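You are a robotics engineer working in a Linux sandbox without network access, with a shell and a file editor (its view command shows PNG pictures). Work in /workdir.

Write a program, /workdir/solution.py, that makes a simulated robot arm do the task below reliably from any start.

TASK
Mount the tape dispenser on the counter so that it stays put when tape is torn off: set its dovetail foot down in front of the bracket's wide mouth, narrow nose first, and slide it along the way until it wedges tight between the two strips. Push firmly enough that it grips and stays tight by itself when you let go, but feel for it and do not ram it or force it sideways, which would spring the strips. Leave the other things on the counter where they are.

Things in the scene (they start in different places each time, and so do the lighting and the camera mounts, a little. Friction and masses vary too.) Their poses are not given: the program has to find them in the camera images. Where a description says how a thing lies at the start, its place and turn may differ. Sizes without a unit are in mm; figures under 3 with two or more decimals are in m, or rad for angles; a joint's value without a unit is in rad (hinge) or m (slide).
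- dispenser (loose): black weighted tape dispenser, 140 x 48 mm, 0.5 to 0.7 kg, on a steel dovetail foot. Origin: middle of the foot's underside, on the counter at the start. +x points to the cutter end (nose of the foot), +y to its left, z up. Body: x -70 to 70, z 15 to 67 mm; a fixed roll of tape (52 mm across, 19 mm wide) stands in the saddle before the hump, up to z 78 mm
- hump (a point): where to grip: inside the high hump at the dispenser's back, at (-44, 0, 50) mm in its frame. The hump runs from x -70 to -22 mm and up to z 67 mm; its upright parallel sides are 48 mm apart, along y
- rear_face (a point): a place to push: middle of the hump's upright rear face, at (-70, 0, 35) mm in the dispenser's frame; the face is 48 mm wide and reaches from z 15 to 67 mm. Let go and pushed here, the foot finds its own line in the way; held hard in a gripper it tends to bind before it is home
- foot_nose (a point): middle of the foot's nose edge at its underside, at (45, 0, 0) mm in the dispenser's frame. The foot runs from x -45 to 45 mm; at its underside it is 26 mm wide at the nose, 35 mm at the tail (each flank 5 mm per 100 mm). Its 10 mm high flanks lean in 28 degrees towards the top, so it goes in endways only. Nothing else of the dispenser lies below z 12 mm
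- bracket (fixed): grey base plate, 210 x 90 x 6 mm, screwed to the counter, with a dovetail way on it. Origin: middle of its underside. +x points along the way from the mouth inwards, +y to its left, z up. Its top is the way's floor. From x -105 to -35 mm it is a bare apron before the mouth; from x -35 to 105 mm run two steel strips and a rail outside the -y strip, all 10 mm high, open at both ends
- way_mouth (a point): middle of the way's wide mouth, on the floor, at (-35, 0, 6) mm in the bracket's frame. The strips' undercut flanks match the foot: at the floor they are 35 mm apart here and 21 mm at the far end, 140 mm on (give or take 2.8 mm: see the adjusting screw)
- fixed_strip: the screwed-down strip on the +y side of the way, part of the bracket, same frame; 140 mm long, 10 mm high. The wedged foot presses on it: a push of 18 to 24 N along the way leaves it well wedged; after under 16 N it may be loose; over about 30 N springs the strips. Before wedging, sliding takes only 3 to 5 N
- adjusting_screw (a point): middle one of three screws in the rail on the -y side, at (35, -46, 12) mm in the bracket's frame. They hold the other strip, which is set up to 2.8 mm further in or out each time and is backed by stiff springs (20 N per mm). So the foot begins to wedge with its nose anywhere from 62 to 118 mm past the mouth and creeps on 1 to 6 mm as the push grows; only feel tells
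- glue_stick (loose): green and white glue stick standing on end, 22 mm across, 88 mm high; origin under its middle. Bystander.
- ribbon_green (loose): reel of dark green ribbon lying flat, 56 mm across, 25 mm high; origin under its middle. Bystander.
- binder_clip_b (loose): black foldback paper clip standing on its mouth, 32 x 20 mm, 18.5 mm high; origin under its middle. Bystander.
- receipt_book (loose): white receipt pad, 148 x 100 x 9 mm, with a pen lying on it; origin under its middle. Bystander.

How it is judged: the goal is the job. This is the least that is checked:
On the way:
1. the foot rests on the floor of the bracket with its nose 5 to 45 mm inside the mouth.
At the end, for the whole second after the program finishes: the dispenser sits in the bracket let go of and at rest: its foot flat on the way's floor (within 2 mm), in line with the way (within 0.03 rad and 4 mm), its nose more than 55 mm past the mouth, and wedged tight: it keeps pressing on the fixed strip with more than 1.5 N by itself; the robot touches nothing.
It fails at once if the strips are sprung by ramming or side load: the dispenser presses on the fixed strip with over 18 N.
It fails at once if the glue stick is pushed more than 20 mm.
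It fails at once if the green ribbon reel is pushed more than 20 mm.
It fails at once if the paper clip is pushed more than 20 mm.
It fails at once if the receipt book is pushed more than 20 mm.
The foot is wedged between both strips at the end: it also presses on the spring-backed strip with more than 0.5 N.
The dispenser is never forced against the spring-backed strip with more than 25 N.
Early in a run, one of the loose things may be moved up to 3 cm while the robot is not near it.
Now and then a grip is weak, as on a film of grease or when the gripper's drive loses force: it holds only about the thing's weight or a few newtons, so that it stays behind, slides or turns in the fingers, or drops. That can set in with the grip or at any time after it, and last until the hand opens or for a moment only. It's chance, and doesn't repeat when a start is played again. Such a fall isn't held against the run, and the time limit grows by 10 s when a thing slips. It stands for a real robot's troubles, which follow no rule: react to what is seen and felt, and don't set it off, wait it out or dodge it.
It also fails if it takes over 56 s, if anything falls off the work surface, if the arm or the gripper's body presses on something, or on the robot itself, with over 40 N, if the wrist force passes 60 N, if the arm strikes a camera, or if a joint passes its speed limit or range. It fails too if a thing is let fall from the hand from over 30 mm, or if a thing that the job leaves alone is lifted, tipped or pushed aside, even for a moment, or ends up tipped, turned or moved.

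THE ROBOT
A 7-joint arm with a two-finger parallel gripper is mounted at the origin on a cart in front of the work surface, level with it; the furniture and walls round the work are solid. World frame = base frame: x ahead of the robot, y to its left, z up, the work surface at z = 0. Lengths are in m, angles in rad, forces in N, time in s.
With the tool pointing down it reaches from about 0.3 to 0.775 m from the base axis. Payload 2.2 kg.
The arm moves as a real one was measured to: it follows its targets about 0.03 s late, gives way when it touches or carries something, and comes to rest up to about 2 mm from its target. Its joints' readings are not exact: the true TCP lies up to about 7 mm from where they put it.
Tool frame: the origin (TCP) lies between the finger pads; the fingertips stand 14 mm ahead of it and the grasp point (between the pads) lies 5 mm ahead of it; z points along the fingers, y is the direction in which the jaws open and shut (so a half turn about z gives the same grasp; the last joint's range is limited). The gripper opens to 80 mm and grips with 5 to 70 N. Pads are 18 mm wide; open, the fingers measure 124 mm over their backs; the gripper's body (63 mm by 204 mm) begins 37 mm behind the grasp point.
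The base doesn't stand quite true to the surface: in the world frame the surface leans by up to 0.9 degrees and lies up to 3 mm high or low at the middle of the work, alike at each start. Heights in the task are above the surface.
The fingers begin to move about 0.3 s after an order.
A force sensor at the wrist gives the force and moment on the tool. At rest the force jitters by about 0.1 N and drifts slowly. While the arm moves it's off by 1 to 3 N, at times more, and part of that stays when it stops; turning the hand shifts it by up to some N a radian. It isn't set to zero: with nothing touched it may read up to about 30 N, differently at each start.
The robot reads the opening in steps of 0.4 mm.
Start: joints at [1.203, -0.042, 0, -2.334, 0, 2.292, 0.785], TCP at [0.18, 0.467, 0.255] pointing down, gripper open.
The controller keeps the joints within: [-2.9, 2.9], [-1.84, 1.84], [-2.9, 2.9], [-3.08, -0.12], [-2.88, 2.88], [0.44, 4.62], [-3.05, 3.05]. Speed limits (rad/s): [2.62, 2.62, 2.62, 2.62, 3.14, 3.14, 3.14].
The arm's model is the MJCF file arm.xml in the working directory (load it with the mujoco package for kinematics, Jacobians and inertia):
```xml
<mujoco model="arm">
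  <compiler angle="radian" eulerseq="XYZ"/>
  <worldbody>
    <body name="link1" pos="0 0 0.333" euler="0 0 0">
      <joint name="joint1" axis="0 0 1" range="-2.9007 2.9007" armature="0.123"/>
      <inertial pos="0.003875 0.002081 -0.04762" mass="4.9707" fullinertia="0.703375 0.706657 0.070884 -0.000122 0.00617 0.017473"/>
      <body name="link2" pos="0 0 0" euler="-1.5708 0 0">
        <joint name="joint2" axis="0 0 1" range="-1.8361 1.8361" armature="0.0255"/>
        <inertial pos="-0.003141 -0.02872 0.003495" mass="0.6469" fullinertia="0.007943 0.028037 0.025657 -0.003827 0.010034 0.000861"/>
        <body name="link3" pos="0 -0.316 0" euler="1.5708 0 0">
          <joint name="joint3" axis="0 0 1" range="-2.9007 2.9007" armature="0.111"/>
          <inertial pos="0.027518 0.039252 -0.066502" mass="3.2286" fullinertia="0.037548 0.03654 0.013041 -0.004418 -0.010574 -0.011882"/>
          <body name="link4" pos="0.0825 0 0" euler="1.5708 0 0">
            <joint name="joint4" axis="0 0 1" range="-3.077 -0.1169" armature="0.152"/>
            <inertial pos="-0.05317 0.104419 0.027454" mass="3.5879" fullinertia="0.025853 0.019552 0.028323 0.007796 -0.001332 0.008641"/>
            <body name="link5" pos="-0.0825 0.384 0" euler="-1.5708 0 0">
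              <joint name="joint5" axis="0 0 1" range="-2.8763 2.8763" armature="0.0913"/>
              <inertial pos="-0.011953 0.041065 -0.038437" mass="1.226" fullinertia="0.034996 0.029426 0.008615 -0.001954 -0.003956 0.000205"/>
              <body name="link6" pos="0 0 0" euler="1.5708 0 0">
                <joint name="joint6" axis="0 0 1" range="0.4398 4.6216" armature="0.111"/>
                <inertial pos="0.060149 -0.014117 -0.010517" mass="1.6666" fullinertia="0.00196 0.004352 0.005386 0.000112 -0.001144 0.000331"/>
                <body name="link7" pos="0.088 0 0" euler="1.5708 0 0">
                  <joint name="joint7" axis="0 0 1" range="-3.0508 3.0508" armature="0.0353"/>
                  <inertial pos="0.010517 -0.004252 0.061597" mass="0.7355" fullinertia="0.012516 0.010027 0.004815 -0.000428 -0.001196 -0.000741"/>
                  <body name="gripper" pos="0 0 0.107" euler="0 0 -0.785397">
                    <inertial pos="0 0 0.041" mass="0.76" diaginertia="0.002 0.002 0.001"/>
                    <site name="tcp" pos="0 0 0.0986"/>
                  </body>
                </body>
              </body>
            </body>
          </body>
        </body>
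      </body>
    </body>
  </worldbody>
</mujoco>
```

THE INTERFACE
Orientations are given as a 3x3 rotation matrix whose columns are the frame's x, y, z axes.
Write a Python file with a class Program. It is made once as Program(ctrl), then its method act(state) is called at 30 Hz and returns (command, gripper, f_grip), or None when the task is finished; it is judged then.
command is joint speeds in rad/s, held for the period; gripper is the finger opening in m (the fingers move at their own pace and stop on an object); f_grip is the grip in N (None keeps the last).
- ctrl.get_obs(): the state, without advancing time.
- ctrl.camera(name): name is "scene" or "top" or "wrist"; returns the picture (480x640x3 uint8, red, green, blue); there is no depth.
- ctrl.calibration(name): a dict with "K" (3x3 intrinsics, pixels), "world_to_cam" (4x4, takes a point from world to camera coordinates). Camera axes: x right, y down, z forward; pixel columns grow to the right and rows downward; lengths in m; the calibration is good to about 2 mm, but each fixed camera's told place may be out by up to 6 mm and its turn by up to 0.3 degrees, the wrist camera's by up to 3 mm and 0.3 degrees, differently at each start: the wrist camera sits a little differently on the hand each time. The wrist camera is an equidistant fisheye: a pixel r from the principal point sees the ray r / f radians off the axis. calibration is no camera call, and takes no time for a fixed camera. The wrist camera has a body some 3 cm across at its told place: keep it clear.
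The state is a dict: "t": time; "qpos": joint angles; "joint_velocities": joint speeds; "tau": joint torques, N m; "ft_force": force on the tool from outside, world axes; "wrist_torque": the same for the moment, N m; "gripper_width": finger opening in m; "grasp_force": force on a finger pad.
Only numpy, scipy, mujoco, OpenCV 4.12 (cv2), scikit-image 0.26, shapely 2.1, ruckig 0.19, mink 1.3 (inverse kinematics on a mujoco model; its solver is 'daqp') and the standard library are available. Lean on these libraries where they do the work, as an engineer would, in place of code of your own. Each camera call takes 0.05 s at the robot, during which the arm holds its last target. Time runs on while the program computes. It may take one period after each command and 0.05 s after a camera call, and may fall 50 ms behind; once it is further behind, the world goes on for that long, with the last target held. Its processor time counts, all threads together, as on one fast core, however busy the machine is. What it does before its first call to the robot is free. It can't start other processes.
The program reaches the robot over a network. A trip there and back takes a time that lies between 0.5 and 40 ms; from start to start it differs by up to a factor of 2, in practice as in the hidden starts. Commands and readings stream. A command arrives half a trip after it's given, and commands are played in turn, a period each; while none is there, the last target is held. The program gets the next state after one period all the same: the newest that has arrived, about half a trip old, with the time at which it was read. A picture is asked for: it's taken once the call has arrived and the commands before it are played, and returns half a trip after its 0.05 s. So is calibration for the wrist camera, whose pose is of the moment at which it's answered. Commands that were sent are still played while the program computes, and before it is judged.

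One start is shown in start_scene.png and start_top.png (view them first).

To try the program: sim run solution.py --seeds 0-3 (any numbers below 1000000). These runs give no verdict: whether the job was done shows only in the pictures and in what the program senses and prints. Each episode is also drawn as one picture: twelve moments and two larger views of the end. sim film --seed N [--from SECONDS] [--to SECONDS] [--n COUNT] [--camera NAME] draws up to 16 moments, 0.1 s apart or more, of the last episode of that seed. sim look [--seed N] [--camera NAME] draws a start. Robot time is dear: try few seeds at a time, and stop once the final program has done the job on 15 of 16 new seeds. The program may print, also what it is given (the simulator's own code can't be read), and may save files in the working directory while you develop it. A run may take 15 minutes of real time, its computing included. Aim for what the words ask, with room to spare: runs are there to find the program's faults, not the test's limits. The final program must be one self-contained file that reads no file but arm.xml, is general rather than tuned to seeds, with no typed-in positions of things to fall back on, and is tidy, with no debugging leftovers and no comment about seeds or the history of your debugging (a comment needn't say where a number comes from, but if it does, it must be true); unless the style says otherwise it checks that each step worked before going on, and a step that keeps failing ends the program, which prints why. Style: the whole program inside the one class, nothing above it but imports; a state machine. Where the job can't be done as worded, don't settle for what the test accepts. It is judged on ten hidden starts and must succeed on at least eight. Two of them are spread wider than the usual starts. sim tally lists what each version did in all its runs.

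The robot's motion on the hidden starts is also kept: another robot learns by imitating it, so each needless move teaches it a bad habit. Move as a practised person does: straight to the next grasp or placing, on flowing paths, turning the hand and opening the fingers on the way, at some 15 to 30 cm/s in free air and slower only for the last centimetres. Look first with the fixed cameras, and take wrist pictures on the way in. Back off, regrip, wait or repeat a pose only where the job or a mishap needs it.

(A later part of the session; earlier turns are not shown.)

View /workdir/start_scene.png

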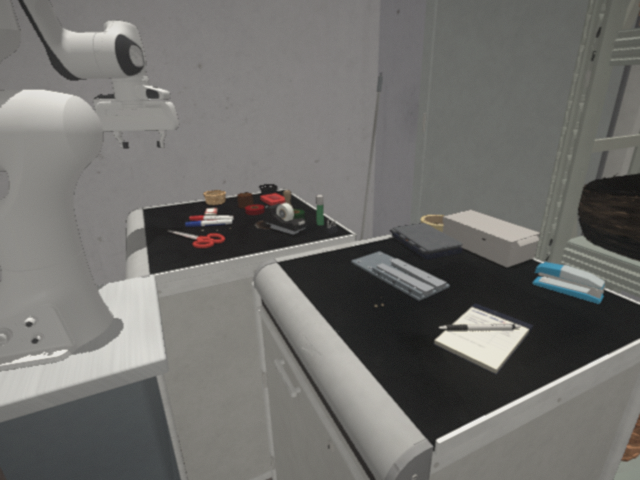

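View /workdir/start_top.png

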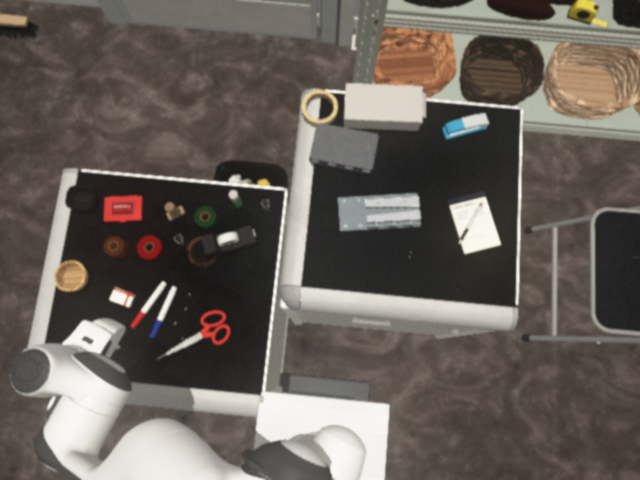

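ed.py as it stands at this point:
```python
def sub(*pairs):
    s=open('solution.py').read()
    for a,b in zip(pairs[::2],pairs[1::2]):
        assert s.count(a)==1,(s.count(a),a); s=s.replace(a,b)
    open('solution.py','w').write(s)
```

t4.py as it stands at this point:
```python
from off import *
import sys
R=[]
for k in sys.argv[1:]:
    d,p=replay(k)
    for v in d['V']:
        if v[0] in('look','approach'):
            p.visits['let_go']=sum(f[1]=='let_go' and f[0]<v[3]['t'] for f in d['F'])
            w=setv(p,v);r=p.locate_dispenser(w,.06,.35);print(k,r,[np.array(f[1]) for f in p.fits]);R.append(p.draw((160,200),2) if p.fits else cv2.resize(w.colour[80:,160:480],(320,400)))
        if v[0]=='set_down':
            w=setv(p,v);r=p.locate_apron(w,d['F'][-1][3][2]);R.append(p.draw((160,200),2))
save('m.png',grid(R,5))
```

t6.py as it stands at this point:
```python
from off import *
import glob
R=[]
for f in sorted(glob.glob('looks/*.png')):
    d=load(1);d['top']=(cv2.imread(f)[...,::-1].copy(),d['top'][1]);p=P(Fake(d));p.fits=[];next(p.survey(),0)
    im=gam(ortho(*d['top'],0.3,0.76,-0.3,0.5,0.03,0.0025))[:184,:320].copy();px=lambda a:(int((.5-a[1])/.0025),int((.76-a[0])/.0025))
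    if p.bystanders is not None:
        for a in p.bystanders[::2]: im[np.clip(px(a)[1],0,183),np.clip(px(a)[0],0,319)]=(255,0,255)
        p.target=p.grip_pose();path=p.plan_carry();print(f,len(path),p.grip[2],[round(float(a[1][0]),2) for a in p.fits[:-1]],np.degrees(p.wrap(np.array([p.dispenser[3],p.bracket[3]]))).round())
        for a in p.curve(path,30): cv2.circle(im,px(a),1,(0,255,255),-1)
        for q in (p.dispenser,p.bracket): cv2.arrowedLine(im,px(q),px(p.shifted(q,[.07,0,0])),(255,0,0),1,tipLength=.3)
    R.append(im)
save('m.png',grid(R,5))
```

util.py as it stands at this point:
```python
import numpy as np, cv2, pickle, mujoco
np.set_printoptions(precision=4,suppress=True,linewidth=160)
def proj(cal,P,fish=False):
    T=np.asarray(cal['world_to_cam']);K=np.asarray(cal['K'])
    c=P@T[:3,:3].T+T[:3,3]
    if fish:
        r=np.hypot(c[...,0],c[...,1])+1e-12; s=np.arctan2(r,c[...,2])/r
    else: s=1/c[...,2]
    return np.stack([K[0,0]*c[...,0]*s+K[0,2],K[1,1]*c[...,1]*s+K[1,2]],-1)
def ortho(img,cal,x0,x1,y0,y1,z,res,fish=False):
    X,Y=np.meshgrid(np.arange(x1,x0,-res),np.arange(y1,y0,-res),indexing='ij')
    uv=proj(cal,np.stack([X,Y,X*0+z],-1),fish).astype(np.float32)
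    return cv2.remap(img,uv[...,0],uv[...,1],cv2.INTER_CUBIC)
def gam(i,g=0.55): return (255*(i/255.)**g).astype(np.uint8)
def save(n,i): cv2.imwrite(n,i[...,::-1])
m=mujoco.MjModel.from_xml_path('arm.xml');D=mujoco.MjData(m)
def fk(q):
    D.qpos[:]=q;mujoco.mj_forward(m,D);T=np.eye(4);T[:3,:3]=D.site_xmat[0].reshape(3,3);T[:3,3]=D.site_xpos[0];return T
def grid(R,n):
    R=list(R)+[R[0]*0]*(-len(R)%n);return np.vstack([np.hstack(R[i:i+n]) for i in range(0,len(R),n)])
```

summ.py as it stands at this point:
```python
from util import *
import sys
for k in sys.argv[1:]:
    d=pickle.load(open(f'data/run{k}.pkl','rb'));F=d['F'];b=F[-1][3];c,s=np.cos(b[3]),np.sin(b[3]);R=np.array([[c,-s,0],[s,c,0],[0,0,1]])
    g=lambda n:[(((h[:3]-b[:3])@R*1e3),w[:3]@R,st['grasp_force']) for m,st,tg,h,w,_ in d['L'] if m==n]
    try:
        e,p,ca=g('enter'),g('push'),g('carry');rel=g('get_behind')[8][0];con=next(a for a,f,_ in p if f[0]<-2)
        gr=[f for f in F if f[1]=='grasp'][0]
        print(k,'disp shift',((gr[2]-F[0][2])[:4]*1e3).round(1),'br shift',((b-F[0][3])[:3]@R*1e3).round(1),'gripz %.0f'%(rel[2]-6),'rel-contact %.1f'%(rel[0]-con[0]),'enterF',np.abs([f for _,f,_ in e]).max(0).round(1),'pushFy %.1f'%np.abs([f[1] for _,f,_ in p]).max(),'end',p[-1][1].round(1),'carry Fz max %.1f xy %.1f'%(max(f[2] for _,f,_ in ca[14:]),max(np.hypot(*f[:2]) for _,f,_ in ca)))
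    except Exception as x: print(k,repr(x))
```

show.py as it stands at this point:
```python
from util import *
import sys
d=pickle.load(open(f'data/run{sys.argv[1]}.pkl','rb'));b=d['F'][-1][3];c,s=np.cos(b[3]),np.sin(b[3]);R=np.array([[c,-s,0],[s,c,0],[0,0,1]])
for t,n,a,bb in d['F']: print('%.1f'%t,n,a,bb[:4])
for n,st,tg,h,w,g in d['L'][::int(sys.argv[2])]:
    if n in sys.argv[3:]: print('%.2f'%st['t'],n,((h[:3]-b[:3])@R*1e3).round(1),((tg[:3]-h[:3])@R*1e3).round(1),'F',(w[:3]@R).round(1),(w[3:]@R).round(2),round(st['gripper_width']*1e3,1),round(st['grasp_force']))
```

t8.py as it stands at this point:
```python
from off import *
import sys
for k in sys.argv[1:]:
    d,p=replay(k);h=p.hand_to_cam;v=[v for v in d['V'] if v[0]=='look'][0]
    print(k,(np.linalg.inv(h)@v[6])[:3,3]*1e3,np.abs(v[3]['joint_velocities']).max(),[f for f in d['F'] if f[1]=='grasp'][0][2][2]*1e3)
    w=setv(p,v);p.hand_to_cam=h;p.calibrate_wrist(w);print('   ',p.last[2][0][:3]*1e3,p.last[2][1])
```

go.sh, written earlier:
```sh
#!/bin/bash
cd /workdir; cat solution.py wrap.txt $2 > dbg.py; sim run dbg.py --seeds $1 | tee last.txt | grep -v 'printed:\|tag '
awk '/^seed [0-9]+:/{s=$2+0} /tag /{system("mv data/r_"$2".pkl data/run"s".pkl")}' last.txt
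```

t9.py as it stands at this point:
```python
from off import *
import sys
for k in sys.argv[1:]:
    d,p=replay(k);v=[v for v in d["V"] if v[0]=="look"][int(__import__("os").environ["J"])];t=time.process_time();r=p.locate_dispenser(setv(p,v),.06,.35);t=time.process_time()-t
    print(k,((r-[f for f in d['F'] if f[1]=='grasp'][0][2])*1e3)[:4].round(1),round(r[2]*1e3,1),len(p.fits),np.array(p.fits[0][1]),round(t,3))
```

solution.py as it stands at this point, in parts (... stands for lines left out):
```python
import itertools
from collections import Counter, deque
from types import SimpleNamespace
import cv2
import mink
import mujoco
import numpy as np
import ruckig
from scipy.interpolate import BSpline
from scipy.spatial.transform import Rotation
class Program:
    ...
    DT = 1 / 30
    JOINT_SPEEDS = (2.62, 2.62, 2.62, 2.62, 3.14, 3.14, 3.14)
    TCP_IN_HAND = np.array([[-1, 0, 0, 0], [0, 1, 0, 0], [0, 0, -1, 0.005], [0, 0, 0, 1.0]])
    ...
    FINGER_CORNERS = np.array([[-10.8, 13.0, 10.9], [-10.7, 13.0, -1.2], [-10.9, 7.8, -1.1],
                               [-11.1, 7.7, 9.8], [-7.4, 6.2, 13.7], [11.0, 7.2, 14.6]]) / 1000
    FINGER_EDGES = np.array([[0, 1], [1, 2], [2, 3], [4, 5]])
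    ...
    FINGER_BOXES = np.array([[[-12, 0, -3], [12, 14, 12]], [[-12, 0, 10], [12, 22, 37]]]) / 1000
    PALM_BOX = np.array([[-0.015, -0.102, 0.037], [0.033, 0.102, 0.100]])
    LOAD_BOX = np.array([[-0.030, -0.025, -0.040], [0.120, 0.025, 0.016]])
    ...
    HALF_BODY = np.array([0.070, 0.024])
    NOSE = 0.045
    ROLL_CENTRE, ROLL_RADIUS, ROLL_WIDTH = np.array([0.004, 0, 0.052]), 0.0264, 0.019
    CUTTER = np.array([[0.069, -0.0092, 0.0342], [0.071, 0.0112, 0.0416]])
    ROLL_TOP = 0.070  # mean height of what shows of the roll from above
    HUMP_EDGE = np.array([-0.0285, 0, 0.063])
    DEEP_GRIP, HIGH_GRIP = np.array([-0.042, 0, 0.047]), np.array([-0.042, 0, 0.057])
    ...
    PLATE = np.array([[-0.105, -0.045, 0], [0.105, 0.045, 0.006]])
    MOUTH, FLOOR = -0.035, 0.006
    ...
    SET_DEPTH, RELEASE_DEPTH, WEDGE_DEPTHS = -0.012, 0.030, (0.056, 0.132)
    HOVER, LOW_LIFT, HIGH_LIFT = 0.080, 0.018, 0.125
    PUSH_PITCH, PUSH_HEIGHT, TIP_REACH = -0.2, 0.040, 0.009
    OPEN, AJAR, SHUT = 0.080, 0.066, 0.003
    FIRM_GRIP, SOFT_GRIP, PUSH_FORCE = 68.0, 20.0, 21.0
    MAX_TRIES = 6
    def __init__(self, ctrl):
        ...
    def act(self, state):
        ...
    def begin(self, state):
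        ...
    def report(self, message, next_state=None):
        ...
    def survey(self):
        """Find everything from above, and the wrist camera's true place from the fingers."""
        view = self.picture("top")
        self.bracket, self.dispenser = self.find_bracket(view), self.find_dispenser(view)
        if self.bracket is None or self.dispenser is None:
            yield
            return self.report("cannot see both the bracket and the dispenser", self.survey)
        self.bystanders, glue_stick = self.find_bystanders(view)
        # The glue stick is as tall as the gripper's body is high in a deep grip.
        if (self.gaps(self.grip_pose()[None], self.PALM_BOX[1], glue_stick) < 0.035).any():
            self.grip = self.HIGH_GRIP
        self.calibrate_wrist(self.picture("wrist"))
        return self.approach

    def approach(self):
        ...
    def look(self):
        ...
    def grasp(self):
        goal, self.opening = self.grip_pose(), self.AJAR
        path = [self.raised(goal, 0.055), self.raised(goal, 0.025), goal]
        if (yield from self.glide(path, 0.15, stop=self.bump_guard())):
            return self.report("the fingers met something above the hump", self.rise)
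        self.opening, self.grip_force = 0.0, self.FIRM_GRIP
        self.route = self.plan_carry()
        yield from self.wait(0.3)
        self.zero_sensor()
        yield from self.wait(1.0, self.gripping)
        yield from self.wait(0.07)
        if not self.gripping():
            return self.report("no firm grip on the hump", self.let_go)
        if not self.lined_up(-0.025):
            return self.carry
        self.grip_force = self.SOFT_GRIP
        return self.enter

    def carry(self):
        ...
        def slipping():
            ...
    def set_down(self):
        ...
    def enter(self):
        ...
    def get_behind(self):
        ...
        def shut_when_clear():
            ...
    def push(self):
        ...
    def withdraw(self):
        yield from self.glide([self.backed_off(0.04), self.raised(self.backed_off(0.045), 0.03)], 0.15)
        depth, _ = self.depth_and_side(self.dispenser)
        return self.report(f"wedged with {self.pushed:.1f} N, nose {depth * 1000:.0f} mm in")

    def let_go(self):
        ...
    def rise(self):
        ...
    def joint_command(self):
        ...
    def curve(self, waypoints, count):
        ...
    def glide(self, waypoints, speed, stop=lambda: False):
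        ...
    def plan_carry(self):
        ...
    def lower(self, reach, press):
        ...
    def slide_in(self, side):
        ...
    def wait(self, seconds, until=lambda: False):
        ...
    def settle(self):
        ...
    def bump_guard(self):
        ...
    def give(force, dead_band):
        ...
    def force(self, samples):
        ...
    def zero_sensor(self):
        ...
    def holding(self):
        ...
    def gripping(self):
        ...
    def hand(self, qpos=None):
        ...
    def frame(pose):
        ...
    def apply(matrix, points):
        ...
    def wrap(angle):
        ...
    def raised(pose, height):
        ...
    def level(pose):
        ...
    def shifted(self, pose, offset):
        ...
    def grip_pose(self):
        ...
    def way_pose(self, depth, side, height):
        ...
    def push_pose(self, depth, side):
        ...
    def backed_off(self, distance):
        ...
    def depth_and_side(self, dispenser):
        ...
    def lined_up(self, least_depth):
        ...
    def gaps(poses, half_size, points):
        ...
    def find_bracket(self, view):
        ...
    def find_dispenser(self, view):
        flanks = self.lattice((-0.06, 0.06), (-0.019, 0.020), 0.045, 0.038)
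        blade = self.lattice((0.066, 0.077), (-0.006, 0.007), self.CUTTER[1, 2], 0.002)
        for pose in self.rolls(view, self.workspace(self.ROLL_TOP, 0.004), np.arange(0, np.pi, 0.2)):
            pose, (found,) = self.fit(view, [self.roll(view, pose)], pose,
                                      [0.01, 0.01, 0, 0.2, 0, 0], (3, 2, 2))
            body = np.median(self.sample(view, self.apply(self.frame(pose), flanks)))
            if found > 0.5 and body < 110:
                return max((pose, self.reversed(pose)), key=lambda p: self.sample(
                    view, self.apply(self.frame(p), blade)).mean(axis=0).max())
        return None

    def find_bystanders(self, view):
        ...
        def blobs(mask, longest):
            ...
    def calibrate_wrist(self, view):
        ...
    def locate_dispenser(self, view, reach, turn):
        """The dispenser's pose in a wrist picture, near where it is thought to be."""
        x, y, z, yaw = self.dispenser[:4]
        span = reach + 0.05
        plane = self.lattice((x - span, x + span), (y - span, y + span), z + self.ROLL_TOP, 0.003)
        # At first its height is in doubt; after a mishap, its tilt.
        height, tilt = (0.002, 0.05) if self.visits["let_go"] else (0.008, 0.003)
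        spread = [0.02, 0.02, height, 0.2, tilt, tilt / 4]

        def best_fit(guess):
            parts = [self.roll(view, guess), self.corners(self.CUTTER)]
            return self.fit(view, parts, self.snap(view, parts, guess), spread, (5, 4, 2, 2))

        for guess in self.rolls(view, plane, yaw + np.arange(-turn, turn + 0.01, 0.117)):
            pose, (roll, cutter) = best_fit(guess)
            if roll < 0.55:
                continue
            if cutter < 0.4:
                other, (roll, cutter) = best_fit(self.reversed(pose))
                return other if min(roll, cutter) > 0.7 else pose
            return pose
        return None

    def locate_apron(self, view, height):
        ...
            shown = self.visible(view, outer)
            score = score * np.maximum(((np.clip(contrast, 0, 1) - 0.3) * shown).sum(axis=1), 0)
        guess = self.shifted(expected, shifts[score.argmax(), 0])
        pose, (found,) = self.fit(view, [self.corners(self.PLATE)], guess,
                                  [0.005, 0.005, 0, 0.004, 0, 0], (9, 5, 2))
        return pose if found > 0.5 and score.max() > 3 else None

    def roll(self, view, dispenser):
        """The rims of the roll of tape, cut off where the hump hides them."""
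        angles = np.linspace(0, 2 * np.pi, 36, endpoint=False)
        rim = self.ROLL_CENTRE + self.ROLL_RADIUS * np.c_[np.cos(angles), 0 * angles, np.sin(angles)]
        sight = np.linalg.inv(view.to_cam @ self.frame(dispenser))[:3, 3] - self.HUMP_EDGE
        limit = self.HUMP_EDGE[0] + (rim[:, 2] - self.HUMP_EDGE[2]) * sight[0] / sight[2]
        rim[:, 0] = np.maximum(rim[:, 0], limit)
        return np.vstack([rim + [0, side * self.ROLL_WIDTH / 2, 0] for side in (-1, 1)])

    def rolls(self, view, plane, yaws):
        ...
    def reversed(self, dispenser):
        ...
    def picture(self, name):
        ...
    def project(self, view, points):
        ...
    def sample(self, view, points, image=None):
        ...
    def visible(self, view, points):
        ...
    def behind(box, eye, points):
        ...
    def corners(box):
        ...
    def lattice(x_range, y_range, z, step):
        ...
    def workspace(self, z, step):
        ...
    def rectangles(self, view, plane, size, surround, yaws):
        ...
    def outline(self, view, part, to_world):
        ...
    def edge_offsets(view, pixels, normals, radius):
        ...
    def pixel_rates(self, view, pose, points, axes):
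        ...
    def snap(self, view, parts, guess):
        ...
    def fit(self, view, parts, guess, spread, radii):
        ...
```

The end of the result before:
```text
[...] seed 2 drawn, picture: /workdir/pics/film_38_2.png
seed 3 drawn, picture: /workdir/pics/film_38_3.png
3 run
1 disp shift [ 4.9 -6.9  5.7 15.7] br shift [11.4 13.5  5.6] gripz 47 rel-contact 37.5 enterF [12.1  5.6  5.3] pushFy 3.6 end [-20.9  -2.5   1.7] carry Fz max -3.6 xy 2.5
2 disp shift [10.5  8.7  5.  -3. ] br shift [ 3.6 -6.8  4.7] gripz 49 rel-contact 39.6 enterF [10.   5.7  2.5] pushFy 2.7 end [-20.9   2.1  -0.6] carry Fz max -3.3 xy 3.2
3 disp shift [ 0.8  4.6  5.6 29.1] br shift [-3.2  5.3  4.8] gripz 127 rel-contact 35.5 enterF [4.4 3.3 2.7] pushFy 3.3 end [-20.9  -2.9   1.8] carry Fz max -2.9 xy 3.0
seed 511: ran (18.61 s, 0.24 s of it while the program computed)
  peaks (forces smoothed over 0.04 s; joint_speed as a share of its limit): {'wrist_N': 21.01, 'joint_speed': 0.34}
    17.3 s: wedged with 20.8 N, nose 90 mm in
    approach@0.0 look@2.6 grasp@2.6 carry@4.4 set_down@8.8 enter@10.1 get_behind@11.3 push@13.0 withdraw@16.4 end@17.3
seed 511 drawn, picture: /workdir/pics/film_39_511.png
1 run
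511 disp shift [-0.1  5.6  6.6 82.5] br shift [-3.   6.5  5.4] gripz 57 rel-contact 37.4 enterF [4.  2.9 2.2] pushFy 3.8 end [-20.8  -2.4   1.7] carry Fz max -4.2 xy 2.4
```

```bash
cd /workdir; python3 - <<'E'
from ed import sub
sub('''            return self.fit(view, parts, self.snap(view, parts, guess), spread, (5, 4, 2, 2))
''','''            fits = [self.fit(view, parts, self.snap(view, parts, guess), spread, (5, 4, 2, 2))]
            # A shadow can make the roll seem shorter, and so further off: try it nearer too.
            sight = np.r_[np.linalg.inv(view.to_cam)[:3, 3] - fits[0][0][:3], 0, 0, 0]
            fits += [self.fit(view, parts, fits[0][0] + sight / sight[2] * share * height,
                              spread, (2, 2)) for share in (0.6, 1.2, 1.8)]
            return max(fits, key=lambda fit: 3 * fit[1][0] + fit[1][1])
''',
"        yield from self.glide([self.backed_off(0.04), self.raised(self.backed_off(0.045), 0.03)], 0.15)\n","        path = [self.backed_off(0.04), self.raised(self.backed_off(0.045), 0.03)]\n        yield from self.glide(path, 0.15)\n")
E
sed -i 's/np.array(p.fits\[0\]\[1\])/[(round(float(f[0][2])*1e3,1),round(float(f[1][0]),2)) for f in p.fits[:4]]/' t9.py
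J=0 OMP_NUM_THREADS=1 python3 t9.py 0 1 2 3 4 5 6 7 510 511 513 521 526 529 532
```

```text
0 [-1.  -1.  -1.2  2.4] 0.9 4 [(0.6, 0.85), (0.9, 0.85), (9.0, 0.86), (10.1, 0.86)] 0.055
1 [-0.   0.1  0.1  0.4] 5.8 4 [(5.7, 1.0), (5.8, 1.0), (13.7, 0.86), (15.5, 0.83)] 0.053
2 [0.3 0.6 0.6 1.2] 5.6 4 [(5.0, 0.93), (5.6, 0.94), (9.4, 0.82), (12.6, 0.78)] 0.057
3 [-0.   0.3  0.3  0.5] 5.9 4 [(5.6, 0.86), (5.9, 0.87), (18.0, 0.55), (18.2, 0.62)] 0.078
4 [-0.  -0.8 -0.7  0.6] 5.5 4 [(5.5, 1.0), (5.5, 1.0), (14.4, 0.81), (14.9, 0.75)] 0.076
5 [-0.3 -0.5 -0.6 -0. ] 3.1 4 [(3.1, 1.0), (3.5, 1.0), (13.9, 0.77), (14.8, 0.8)] 0.069
6 [ 0.  -0.3 -0.3 -1.6] 5.8 4 [(5.7, 1.0), (5.8, 1.0), (20.4, 0.61), (20.1, 0.67)] 0.059
7 [-0.3 -0.9 -0.8 -1.2] 5.2 4 [(5.0, 0.75), (5.2, 0.75), (17.2, 0.6), (17.2, 0.62)] 0.062
510 [ 0.2 -0.4 -0.3  0.5] 5.9 4 [(5.9, 0.91), (6.2, 0.92), (11.9, 0.78), (16.0, 0.61)] 0.053
511 [-0.   0.3  0.3  1. ] 6.9 4 [(6.6, 0.78), (6.9, 0.83), (18.5, 0.56), (18.5, 0.62)] 0.051
513 [1.  0.7 1.5 8.7] 8.4 4 [(7.6, 0.88), (8.4, 0.9), (19.1, 0.57), (19.9, 0.6)] 0.062
521 [-0.2 -0.6 -0.4  0.6] 3.5 4 [(3.0, 0.97), (3.5, 1.0), (5.5, 0.99), (8.3, 0.8)] 0.059
526 [ 0.  -0.2 -0.2  0.2] 6.5 4 [(6.5, 0.82), (6.6, 0.81), (19.2, 0.64), (19.3, 0.6)] 0.059
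529 [  0.6 -10.2  -9.1  35.6] -7.1 4 [(-6.8, 0.76), (-7.1, 0.78), (-2.7, 0.74), (4.5, 0.79)] 0.073
532 [0.  0.2 0.2 0.3] 6.1 4 [(5.8, 0.81), (6.1, 0.84), (16.4, 0.66), (17.3, 0.67)] 0.064
```

```bash
cd /workdir; python3 - <<'E'
from ed import sub
s=open('solution.py').read()
a=s.index("            fits = [self.fit(view, parts, self.snap");b=s.index("\n        for guess in self.rolls(view, plane")
s=s[:a]+'''            # Clipping just above the body's brightness wipes out shadow edges on the roll.
            ceiling = 1.7 * self.body_brightness(view, guess) + 10
            flat = SimpleNamespace(**{**vars(view), "white": np.minimum(view.white, ceiling)})
            rough, _ = self.fit(flat, parts, self.snap(flat, parts, guess), spread, (7, 4, 2))
            return self.fit(view, parts, rough, spread, (2, 2))
'''+s[b:]
open('solution.py','w').write(s)
sub("        flanks = self.lattice((-0.06, 0.06), (-0.019, 0.020), 0.045, 0.038)\n","",
'''            body = np.median(self.sample(view, self.apply(self.frame(pose), flanks)))
            if found > 0.5 and body < 110:''','''            if found > 0.5 and self.body_brightness(view, pose) < 120:''',
"    def roll(self, view",'''    def body_brightness(self, view, dispenser):
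        flanks = self.lattice((-0.045, 0.06), (-0.018, 0.019), 0.040, 0.006)[[0, -1]]
        return float(np.median(self.sample(view, self.apply(self.frame(dispenser), flanks))))

    def roll(self, view''',
'''            return self.report("the fingers met something above the hump", self.rise)''','''            self.grip = self.HIGH_GRIP
            return self.report("the hand met something on its way down", self.rise)''')
E
J=0 OMP_NUM_THREADS=1 python3 t9.py 0 1 2 3 4 5 6 7 510 511 513 521 526 529 532;J=-1 OMP_NUM_THREADS=1 python3 t9.py 0 1 3 4 6 7 513 521; python3 t4.py 0 529 7 3 5 >/dev/null
```

View /workdir/m.png

```text
0 [-1.2 -1.2 -1.5  3. ] 0.6 2 [(4.3, 0.66), (0.6, 0.88)] 0.065
1 [0.  0.  0.  0.4] 5.8 2 [(8.1, 0.84), (5.8, 1.0)] 0.065
2 [ 0.   0.1  0.1 -0.7] 5.1 4 [(6.7, 0.78), (5.1, 0.94), (1.0, 0.71), (-0.5, 0.71)] 0.111
3 [-0.   0.2  0.2 -0.2] 5.8 2 [(7.6, 0.46), (5.8, 0.91)] 0.08
4 [-0.  -0.7 -0.7  0.7] 5.5 2 [(6.3, 0.34), (5.5, 1.0)] 0.069
5 [-0.1 -0.1 -0.1 -0.6] 3.5 2 [(6.1, 0.82), (3.5, 1.0)] 0.067
6 [-0.  -0.3 -0.2 -4.1] 5.9 2 [(7.5, 0.89), (5.9, 1.0)] 0.069
7 [-0.3 -0.9 -0.9 -3.1] 5.1 2 [(6.7, 0.49), (5.1, 0.76)] 0.068
510 [-0.   0.   0.  -0.1] 6.2 2 [(7.2, 0.58), (6.2, 0.91)] 0.067
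511 [-0.   0.2  0.2 -0.1] 6.7 2 [(8.5, 0.53), (6.7, 0.78)] 0.068
513 [1.  0.6 1.4 9.7] 8.3 2 [(9.4, 0.9), (8.3, 0.9)] 0.064
521 [-0.3 -1.  -0.9 -0.1] 3.0 2 [(4.0, 0.62), (3.0, 0.97)] 0.061
526 [ 0.  -0.  -0.1 -1. ] 6.6 2 [(7.3, 0.66), (6.6, 0.83)] 0.064
529 [ 0.4  0.8  0.8 30.8] 2.8 2 [(4.1, 0.75), (2.8, 0.78)] 0.07
532 [0.  0.1 0.1 0.3] 6.0 2 [(7.0, 0.85), (6.0, 0.82)] 0.074
0 [  -37.4  -104.4     3.7 -6211.4] 5.8 2 [(8.7, 0.82), (5.8, 0.82)] 0.066
1 [   -1.4    -0.3    -0.4 -6308.5] 5.4 2 [(7.8, 0.87), (5.4, 0.93)] 0.062
3 [   76.4  -378.7     5.8 -6532.1] 11.4 8 [(9.9, 0.21), (9.9, 0.19), (12.0, 0.17), (9.9, 0.22)] 0.167
4 [  161.4  -282.1    10.2 -7091.1] 16.4 4 [(18.6, 0.71), (16.4, 0.93), (16.6, 0.59), (13.5, 0.92)] 0.062
6 [   99.1  -132.1    -0.2 -6524.5] 5.9 2 [(7.8, 0.73), (5.9, 1.0)] 0.039
7 [  117.   -299.4     5.9 -6459.6] 11.9 6 [(3.6, 0.29), (1.9, 0.33), (14.9, 0.83), (11.9, 0.97)] 0.086
513 [   -2.4    -2.4    -3.4 -6291.3] 3.6 2 [(5.7, 0.83), (3.6, 0.88)] 0.052
521 [  209.9  -342.3     5.7 -6337.3] 9.6 2 [(13.5, 0.79), (9.6, 0.93)] 0.036
```

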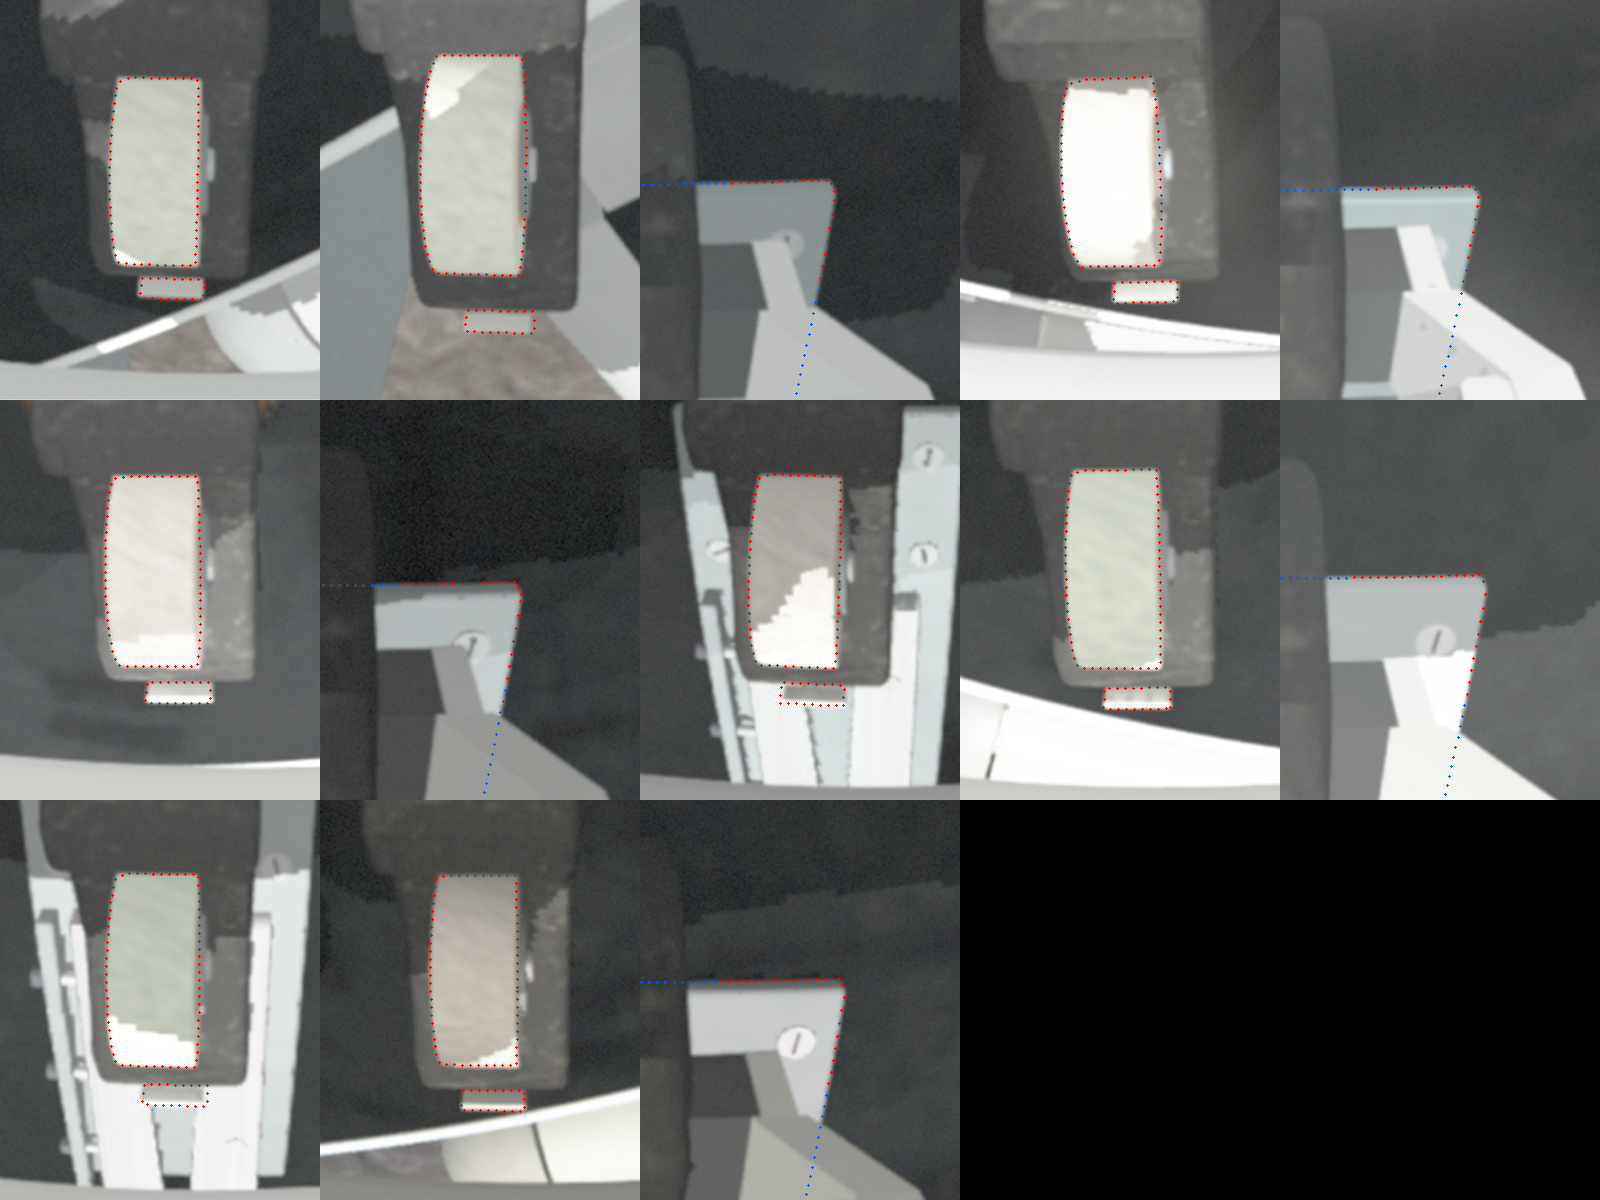

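```bash
cd /workdir; python3 - <<'E'
from ed import sub
sub("            return self.fit(view, parts, rough, spread, (2, 2))\n","            fine, found = self.fit(view, parts, rough, spread, (2, 2))\n            return (rough + fine) / 2, found\n")
E
python3 t6.py | awk '{print $2,$NF}' | sort | awk '{c[$1]++} END{for(k in c)print k,c[k]}'; sim run solution.py --seeds 1000-1007
```

```text
4 38
5 2
seed 1000: ran (16.15 s, 0.17 s of it while the program computed)
  peaks (forces smoothed over 0.04 s; joint_speed as a share of its limit): {'wrist_N': 20.87, 'joint_speed': 0.25}
  printed:
    14.8 s: wedged with 21.0 N, nose 112 mm in
seed 1001: ran (17.88 s, 0.28 s of it while the program computed)
  peaks (forces smoothed over 0.04 s; joint_speed as a share of its limit): {'wrist_N': 20.83, 'joint_speed': 0.32}
  printed:
    16.6 s: wedged with 20.8 N, nose 112 mm in
seed 1002: ran (15.97 s, 0.38 s of it while the program computed)
  peaks (forces smoothed over 0.04 s; joint_speed as a share of its limit): {'wrist_N': 21.25, 'joint_speed': 0.28}
  printed:
    14.7 s: wedged with 21.0 N, nose 90 mm in
seed 1003: ran (16.21 s, 0.35 s of it while the program computed)
  peaks (forces smoothed over 0.04 s; joint_speed as a share of its limit): {'wrist_N': 21.21, 'joint_speed': 0.37}
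  printed:
    14.9 s: wedged with 21.0 N, nose 91 mm in
seed 1004: ran (16.45 s, 0.25 s of it while the program computed)
  peaks (forces smoothed over 0.04 s; joint_speed as a share of its limit): {'wrist_N': 21.05, 'joint_speed': 0.33}
  printed:
    15.1 s: wedged with 20.9 N, nose 73 mm in
seed 1005: ran (15.45 s, 0.28 s of it while the program computed)
  peaks (forces smoothed over 0.04 s; joint_speed as a share of its limit): {'wrist_N': 21.13, 'joint_speed': 0.36}
  printed:
    14.1 s: wedged with 21.0 N, nose 70 mm in
seed 1006: ran (15.82 s, 0.23 s of it while the program computed)
  peaks (forces smoothed over 0.04 s; joint_speed as a share of its limit): {'wrist_N': 21.23, 'joint_speed': 0.31}
  printed:
    14.5 s: wedged with 21.0 N, nose 104 mm in
seed 1007: ran (15.22 s, 0.14 s of it while the program computed)
  peaks (forces smoothed over 0.04 s; joint_speed as a share of its limit): {'wrist_N': 21.1, 'joint_speed': 0.36}
  printed:
    13.9 s: wedged with 21.0 N, nose 71 mm in
seed 1000 drawn, picture: /workdir/pics/film_47_1000.png
seed 1001 drawn, picture: /workdir/pics/film_47_1001.png
seed 1002 drawn, picture: /workdir/pics/film_47_1002.png
seed 1003 drawn, picture: /workdir/pics/film_47_1003.png
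seed 1004 drawn, picture: /workdir/pics/film_47_1004.png
seed 1005 drawn, picture: /workdir/pics/film_47_1005.png
seed 1006 drawn, picture: /workdir/pics/film_47_1006.png
seed 1007 drawn, picture: /workdir/pics/film_47_1007.png
8 run
```

```bash
cd /workdir; sim run solution.py --seeds 1008-1015 | grep -v 'drawn\|printed'; sim film --seed 1001 --camera top --n 2; python3 -c "
import cv2,glob
for f in sorted(glob.glob('pics/*'),key=__import__('os').path.getmtime)[-2:]: print(f,cv2.imread(f).shape)"
```

```text
seed 1008: ran (16.15 s, 0.4 s of it while the program computed)
  peaks (forces smoothed over 0.04 s; joint_speed as a share of its limit): {'wrist_N': 21.21, 'joint_speed': 0.46}
    14.8 s: wedged with 20.9 N, nose 71 mm in
seed 1009: ran (18.52 s, 0.21 s of it while the program computed)
  peaks (forces smoothed over 0.04 s; joint_speed as a share of its limit): {'wrist_N': 20.93, 'joint_speed': 0.32}
    8.3 s: the nose caught at the mouth
    9.6 s: the nose caught at the mouth
    17.2 s: wedged with 20.9 N, nose 87 mm in
seed 1010: ran (15.87 s, 0.29 s of it while the program computed)
  peaks (forces smoothed over 0.04 s; joint_speed as a share of its limit): {'wrist_N': 21.08, 'joint_speed': 0.41}
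    14.6 s: wedged with 20.9 N, nose 81 mm in
seed 1011: ran (16.97 s, 0.23 s of it while the program computed)
  peaks (forces smoothed over 0.04 s; joint_speed as a share of its limit): {'wrist_N': 20.88, 'joint_speed': 0.25}
    15.7 s: wedged with 21.0 N, nose 100 mm in
seed 1012: ran (15.93 s, 0.17 s of it while the program computed)
  peaks (forces smoothed over 0.04 s; joint_speed as a share of its limit): {'wrist_N': 21.41, 'joint_speed': 0.38}
    14.6 s: wedged with 21.1 N, nose 82 mm in
seed 1013: ran (23.55 s, 0.11 s of it while the program computed)
  peaks (forces smoothed over 0.04 s; joint_speed as a share of its limit): {'wrist_N': 21.23, 'joint_speed': 0.27}
    12.1 s: the fingers are not clear of the hump
    22.2 s: wedged with 20.9 N, nose 106 mm in
seed 1014: ran (16.14 s, 0.19 s of it while the program computed)
  peaks (forces smoothed over 0.04 s; joint_speed as a share of its limit): {'wrist_N': 20.91, 'joint_speed': 0.46}
    14.8 s: wedged with 20.8 N, nose 106 mm in
seed 1015: ran (16.74 s, 0.3 s of it while the program computed)
  peaks (forces smoothed over 0.04 s; joint_speed as a share of its limit): {'wrist_N': 21.05, 'joint_speed': 0.27}
    15.4 s: wedged with 20.9 N, nose 111 mm in
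8 run
picture: /workdir/pics/part_0_1001.png
pics/film_55_1015.png (1125, 1200, 3)
pics/part_0_1001.png (450, 1200, 3)
```

```bash
cd /workdir; cat > ba.sh <<'E'
rm -f ba.lst; for s in $(seq $1 $2); do sim film --seed $s --camera top --n 2 | awk '{print $2}' >> ba.lst; done
python3 -c "
from util import *
R=[]
for f in open('ba.lst').read().split():
    i=cv2.imread(f)[...,::-1];a,b=i[:,:600],i[:,600:].copy();d=np.abs(a.astype(int)-b).max(2)>35;b=gam(b,.7);b[d]=(b[d]*.5+[127,0,127]).astype(np.uint8)
    R.append(cv2.putText(b[110:370,30:510].copy(),f[-8:-4],(5,20),0,.6,(255,255,0)))
save('ba.png',grid(R,4))"
E
bash ba.sh 1000 1015; sim film --seed 1013 --camera wrist --from 7 --to 12 --n 8; bash go.sh 1009,1013; python3 summ.py 1009 1013; python3 show.py 1009 3 set_down enter | head -50; python3 t4.py 1009 1013 >/dev/null; python3 t8.py 1009
```

View /workdir/ba.png

View /workdir/m.png

```text
picture: /workdir/pics/part_17_1013.png
seed 1009: ran (15.57 s, 0.12 s of it while the program computed)
  peaks (forces smoothed over 0.04 s; joint_speed as a share of its limit): {'wrist_N': 21.01, 'joint_speed': 0.31}
    14.3 s: wedged with 20.9 N, nose 92 mm in
    approach@0.0 look@2.2 grasp@2.2 carry@4.0 set_down@6.2 enter@7.5 get_behind@8.8 push@10.5 withdraw@13.3 end@14.3
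seed 1013: ran (20.58 s, 0.21 s of it while the program computed)
  peaks (forces smoothed over 0.04 s; joint_speed as a share of its limit): {'wrist_N': 21.38, 'joint_speed': 0.27}
    4.3 s: the dispenser slipped on the way
    19.3 s: wedged with 20.9 N, nose 106 mm in
    approach@0.0 look@2.4 grasp@2.4 carry@4.1 let_go@4.3 rise@5.2 look@6.2 grasp@6.2 carry@8.0 set_down@10.8 enter@12.0 get_behind@13.2 push@14.9 withdraw@18.3 end@19.3
seed 1009 drawn, picture: /workdir/pics/film_57_1009.png
seed 1013 drawn, picture: /workdir/pics/film_57_1013.png
2 run
1009 disp shift [  -1.2    7.2    8.8 -145.3] br shift [-5.1  1.5  8.4] gripz 47 rel-contact 34.7 enterF [5.2 3.4 2.4] pushFy 1.0 end [-21.   -0.   -0.2] carry Fz max -3.6 xy 2.7
1013 disp shift [2.  1.  4.5 0.4] br shift [0.2 7.  6.4] gripz 57 rel-contact 36.7 enterF [4.2 3.5 2.6] pushFy 4.0 end [-21.   -3.9   3.2] carry Fz max -3.6 xy 2.4
0.0 approach [0.4142 0.2601 0.     4.6092 0.     0.    ] [ 0.5302 -0.0733  0.      4.5747]
2.2 look [0.4142 0.2601 0.     4.6092 0.     0.    ] [ 0.5302 -0.0733  0.      4.5747]
2.2 grasp [ 0.4129  0.2674  0.0088  4.4639 -0.0008 -0.    ] [ 0.5302 -0.0733  0.0088  4.5747]
4.0 carry [ 0.4129  0.2674  0.0088  4.4639 -0.0008 -0.    ] [ 0.5302 -0.0733  0.0088  4.5747]
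6.2 set_down [ 0.4129  0.2674  0.0088  4.4639 -0.0008 -0.    ] [ 0.5302 -0.0733  0.0088  4.5747]
7.5 enter [ 0.4129  0.2674  0.0088  4.4639 -0.0008 -0.    ] [ 0.5324 -0.0684  0.0084  4.572 ]
8.8 get_behind [ 0.5398 -0.0162  0.0143 -1.711   0.0003 -0.0006] [ 0.5324 -0.0684  0.0084  4.572 ]
10.5 push [ 0.5398 -0.0162  0.0143 -1.711   0.0003 -0.0006] [ 0.5324 -0.0684  0.0084  4.572 ]
13.3 withdraw [ 0.5318 -0.0801  0.0136 -1.7097  0.      0.    ] [ 0.5324 -0.0684  0.0084  4.572 ]
14.3 end [ 0.5318 -0.0801  0.0136 -1.7097  0.      0.    ] [ 0.5324 -0.0684  0.0084  4.572 ]
6.29 set_down [-122.8  -21.    72.5] [-0.2  1.4  2.8] F [-0.1  0.1 -6.1] [ 0.37  0.74 -0.7 ] 48.4 65
6.39 set_down [-122.8  -20.8   72.5] [-1.6  3.7  2.1] F [ 0.1 -0.4 -6.2] [ 0.31  0.73 -0.7 ] 48.4 65
6.49 set_down [-123.7  -18.6   72.2] [-3.8  6.8  0.6] F [ 0.8 -0.7 -5.9] [ 0.26  0.67 -0.72] 48.4 65
6.59 set_down [-126.7  -12.7   70.5] [-4.3  7.2 -0.6] F [-0.  -0.6 -5.6] [ 0.32  0.7  -0.71] 48.4 65
6.69 set_down [-130.6   -5.8   66.8] [-3.   4.6 -1. ] F [-1.   0.8 -6.2] [ 0.46  0.76 -0.69] 48.4 65
6.79 set_down [-133.5   -1.4   61.9] [-0.6  1.3  0.9] F [-0.9  1.  -6.7] [ 0.54  0.85 -0.68] 48.4 65
6.89 set_down [-133.8   -1.3   58.3] [-0.3  1.1  4.1] F [-0.1 -0.6 -7.1] [ 0.35  0.72 -0.71] 48.4 65
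6.99 set_down [-133.9   -1.1   58.4] [-0.3  1.   2.3] F [-0.3 -0.  -5.7] [ 0.39  0.77 -0.71] 48.4 65
7.09 set_down [-133.9   -1.1   58.2] [-0.3  1.  -0. ] F [-0.  -0.1 -5.5] [ 0.4   0.74 -0.68] 48.4 65
7.19 set_down [-133.8   -1.5   55.9] [-0.4  1.4 -0.2] F [-0.1  0.1 -5.7] [ 0.39  0.75 -0.7 ] 48.4 65
7.29 set_down [-134.3   -1.4   53.5] [0.1 1.3 0.1] F [-1.7 -1.  -1.2] [ 0.22  0.76 -0.76] 48.4 65
7.39 set_down [-134.6   -0.9   53.2] [ 0.4  0.8 -0.8] F [-1.8 -0.9  0.2] [ 0.22  0.87 -0.69] 48.8 19
7.49 set_down [-134.6   -0.9   53.1] [ 0.5  0.8 -1.9] F [-2.1 -0.8  1.5] [ 0.19  0.93 -0.71] 48.8 19
7.59 enter [-134.8   -0.8   53. ] [ 2.   0.8 -0.6] F [-0.8  3.4 -0.5] [ 1.38  0.65 -0.34] 48.0 20
7.69 enter [-133.8   -0.    53. ] [ 3.8  0.  -0.6] F [-1.9 -0.5  1.1] [ 0.23  0.85 -0.74] 47.2 20
7.79 enter [-132.5    0.2   53. ] [ 5.6 -0.3 -0.5] F [-4.6 -1.1  2. ] [ 0.11  1.48 -0.75] 47.2 20
7.89 enter [-130.9    0.5   53. ] [ 6.9 -0.7 -0.3] F [-5.  -0.4  2.1] [ 0.27  1.54 -0.74] 47.2 20
7.99 enter [-127.1    0.8   53. ] [ 6.2 -1.2 -0.1] F [-4.1  0.   1.1] [ 0.39  1.43 -0.7 ] 47.2 20
8.09 enter [-123.1    0.9   53. ] [ 5.1 -1.4 -0.1] F [-3.8  0.2  1.1] [ 0.47  1.35 -0.7 ] 47.2 20
8.19 enter [-120.2    0.7   53. ] [ 5.3 -1.4 -0. ] F [-4.   0.6  1.1] [ 0.5   1.37 -0.67] 47.2 20
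8.29 enter [-117.7    0.4   53. ] [ 6.  -1.3  0. ] F [-4.5  0.3  0.9] [ 0.51  1.39 -0.67] 47.2 20
8.39 enter [-114.4    0.2   53. ] [ 7.5 -1.2  0.1] F [-4.4  0.5  0.8] [ 0.48  1.42 -0.67] 47.2 20
8.49 enter [-109.5    0.1   53. ] [ 7.6 -1.1  0.1] F [-3.9  0.1  0.3] [ 0.43  1.39 -0.68] 47.2 20
8.59 enter [-103.7    0.1   53. ] [ 6.8 -1.1  0.1] F [-3.7 -0.1  0.5] [ 0.43  1.34 -0.69] 47.2 20
8.69 enter [-98.5   0.1  53. ] [ 5.7 -1.1  0.1] F [-3.8 -0.1  0.5] [ 0.45  1.34 -0.68] 47.2 20
1009 [ 1.6947 -1.0031 -1.8973] 0.01377017023361337 8.76086973635754
    [ 1.6898 -1.0681 -1.9142] [np.float64(0.8620689655172413)]
```

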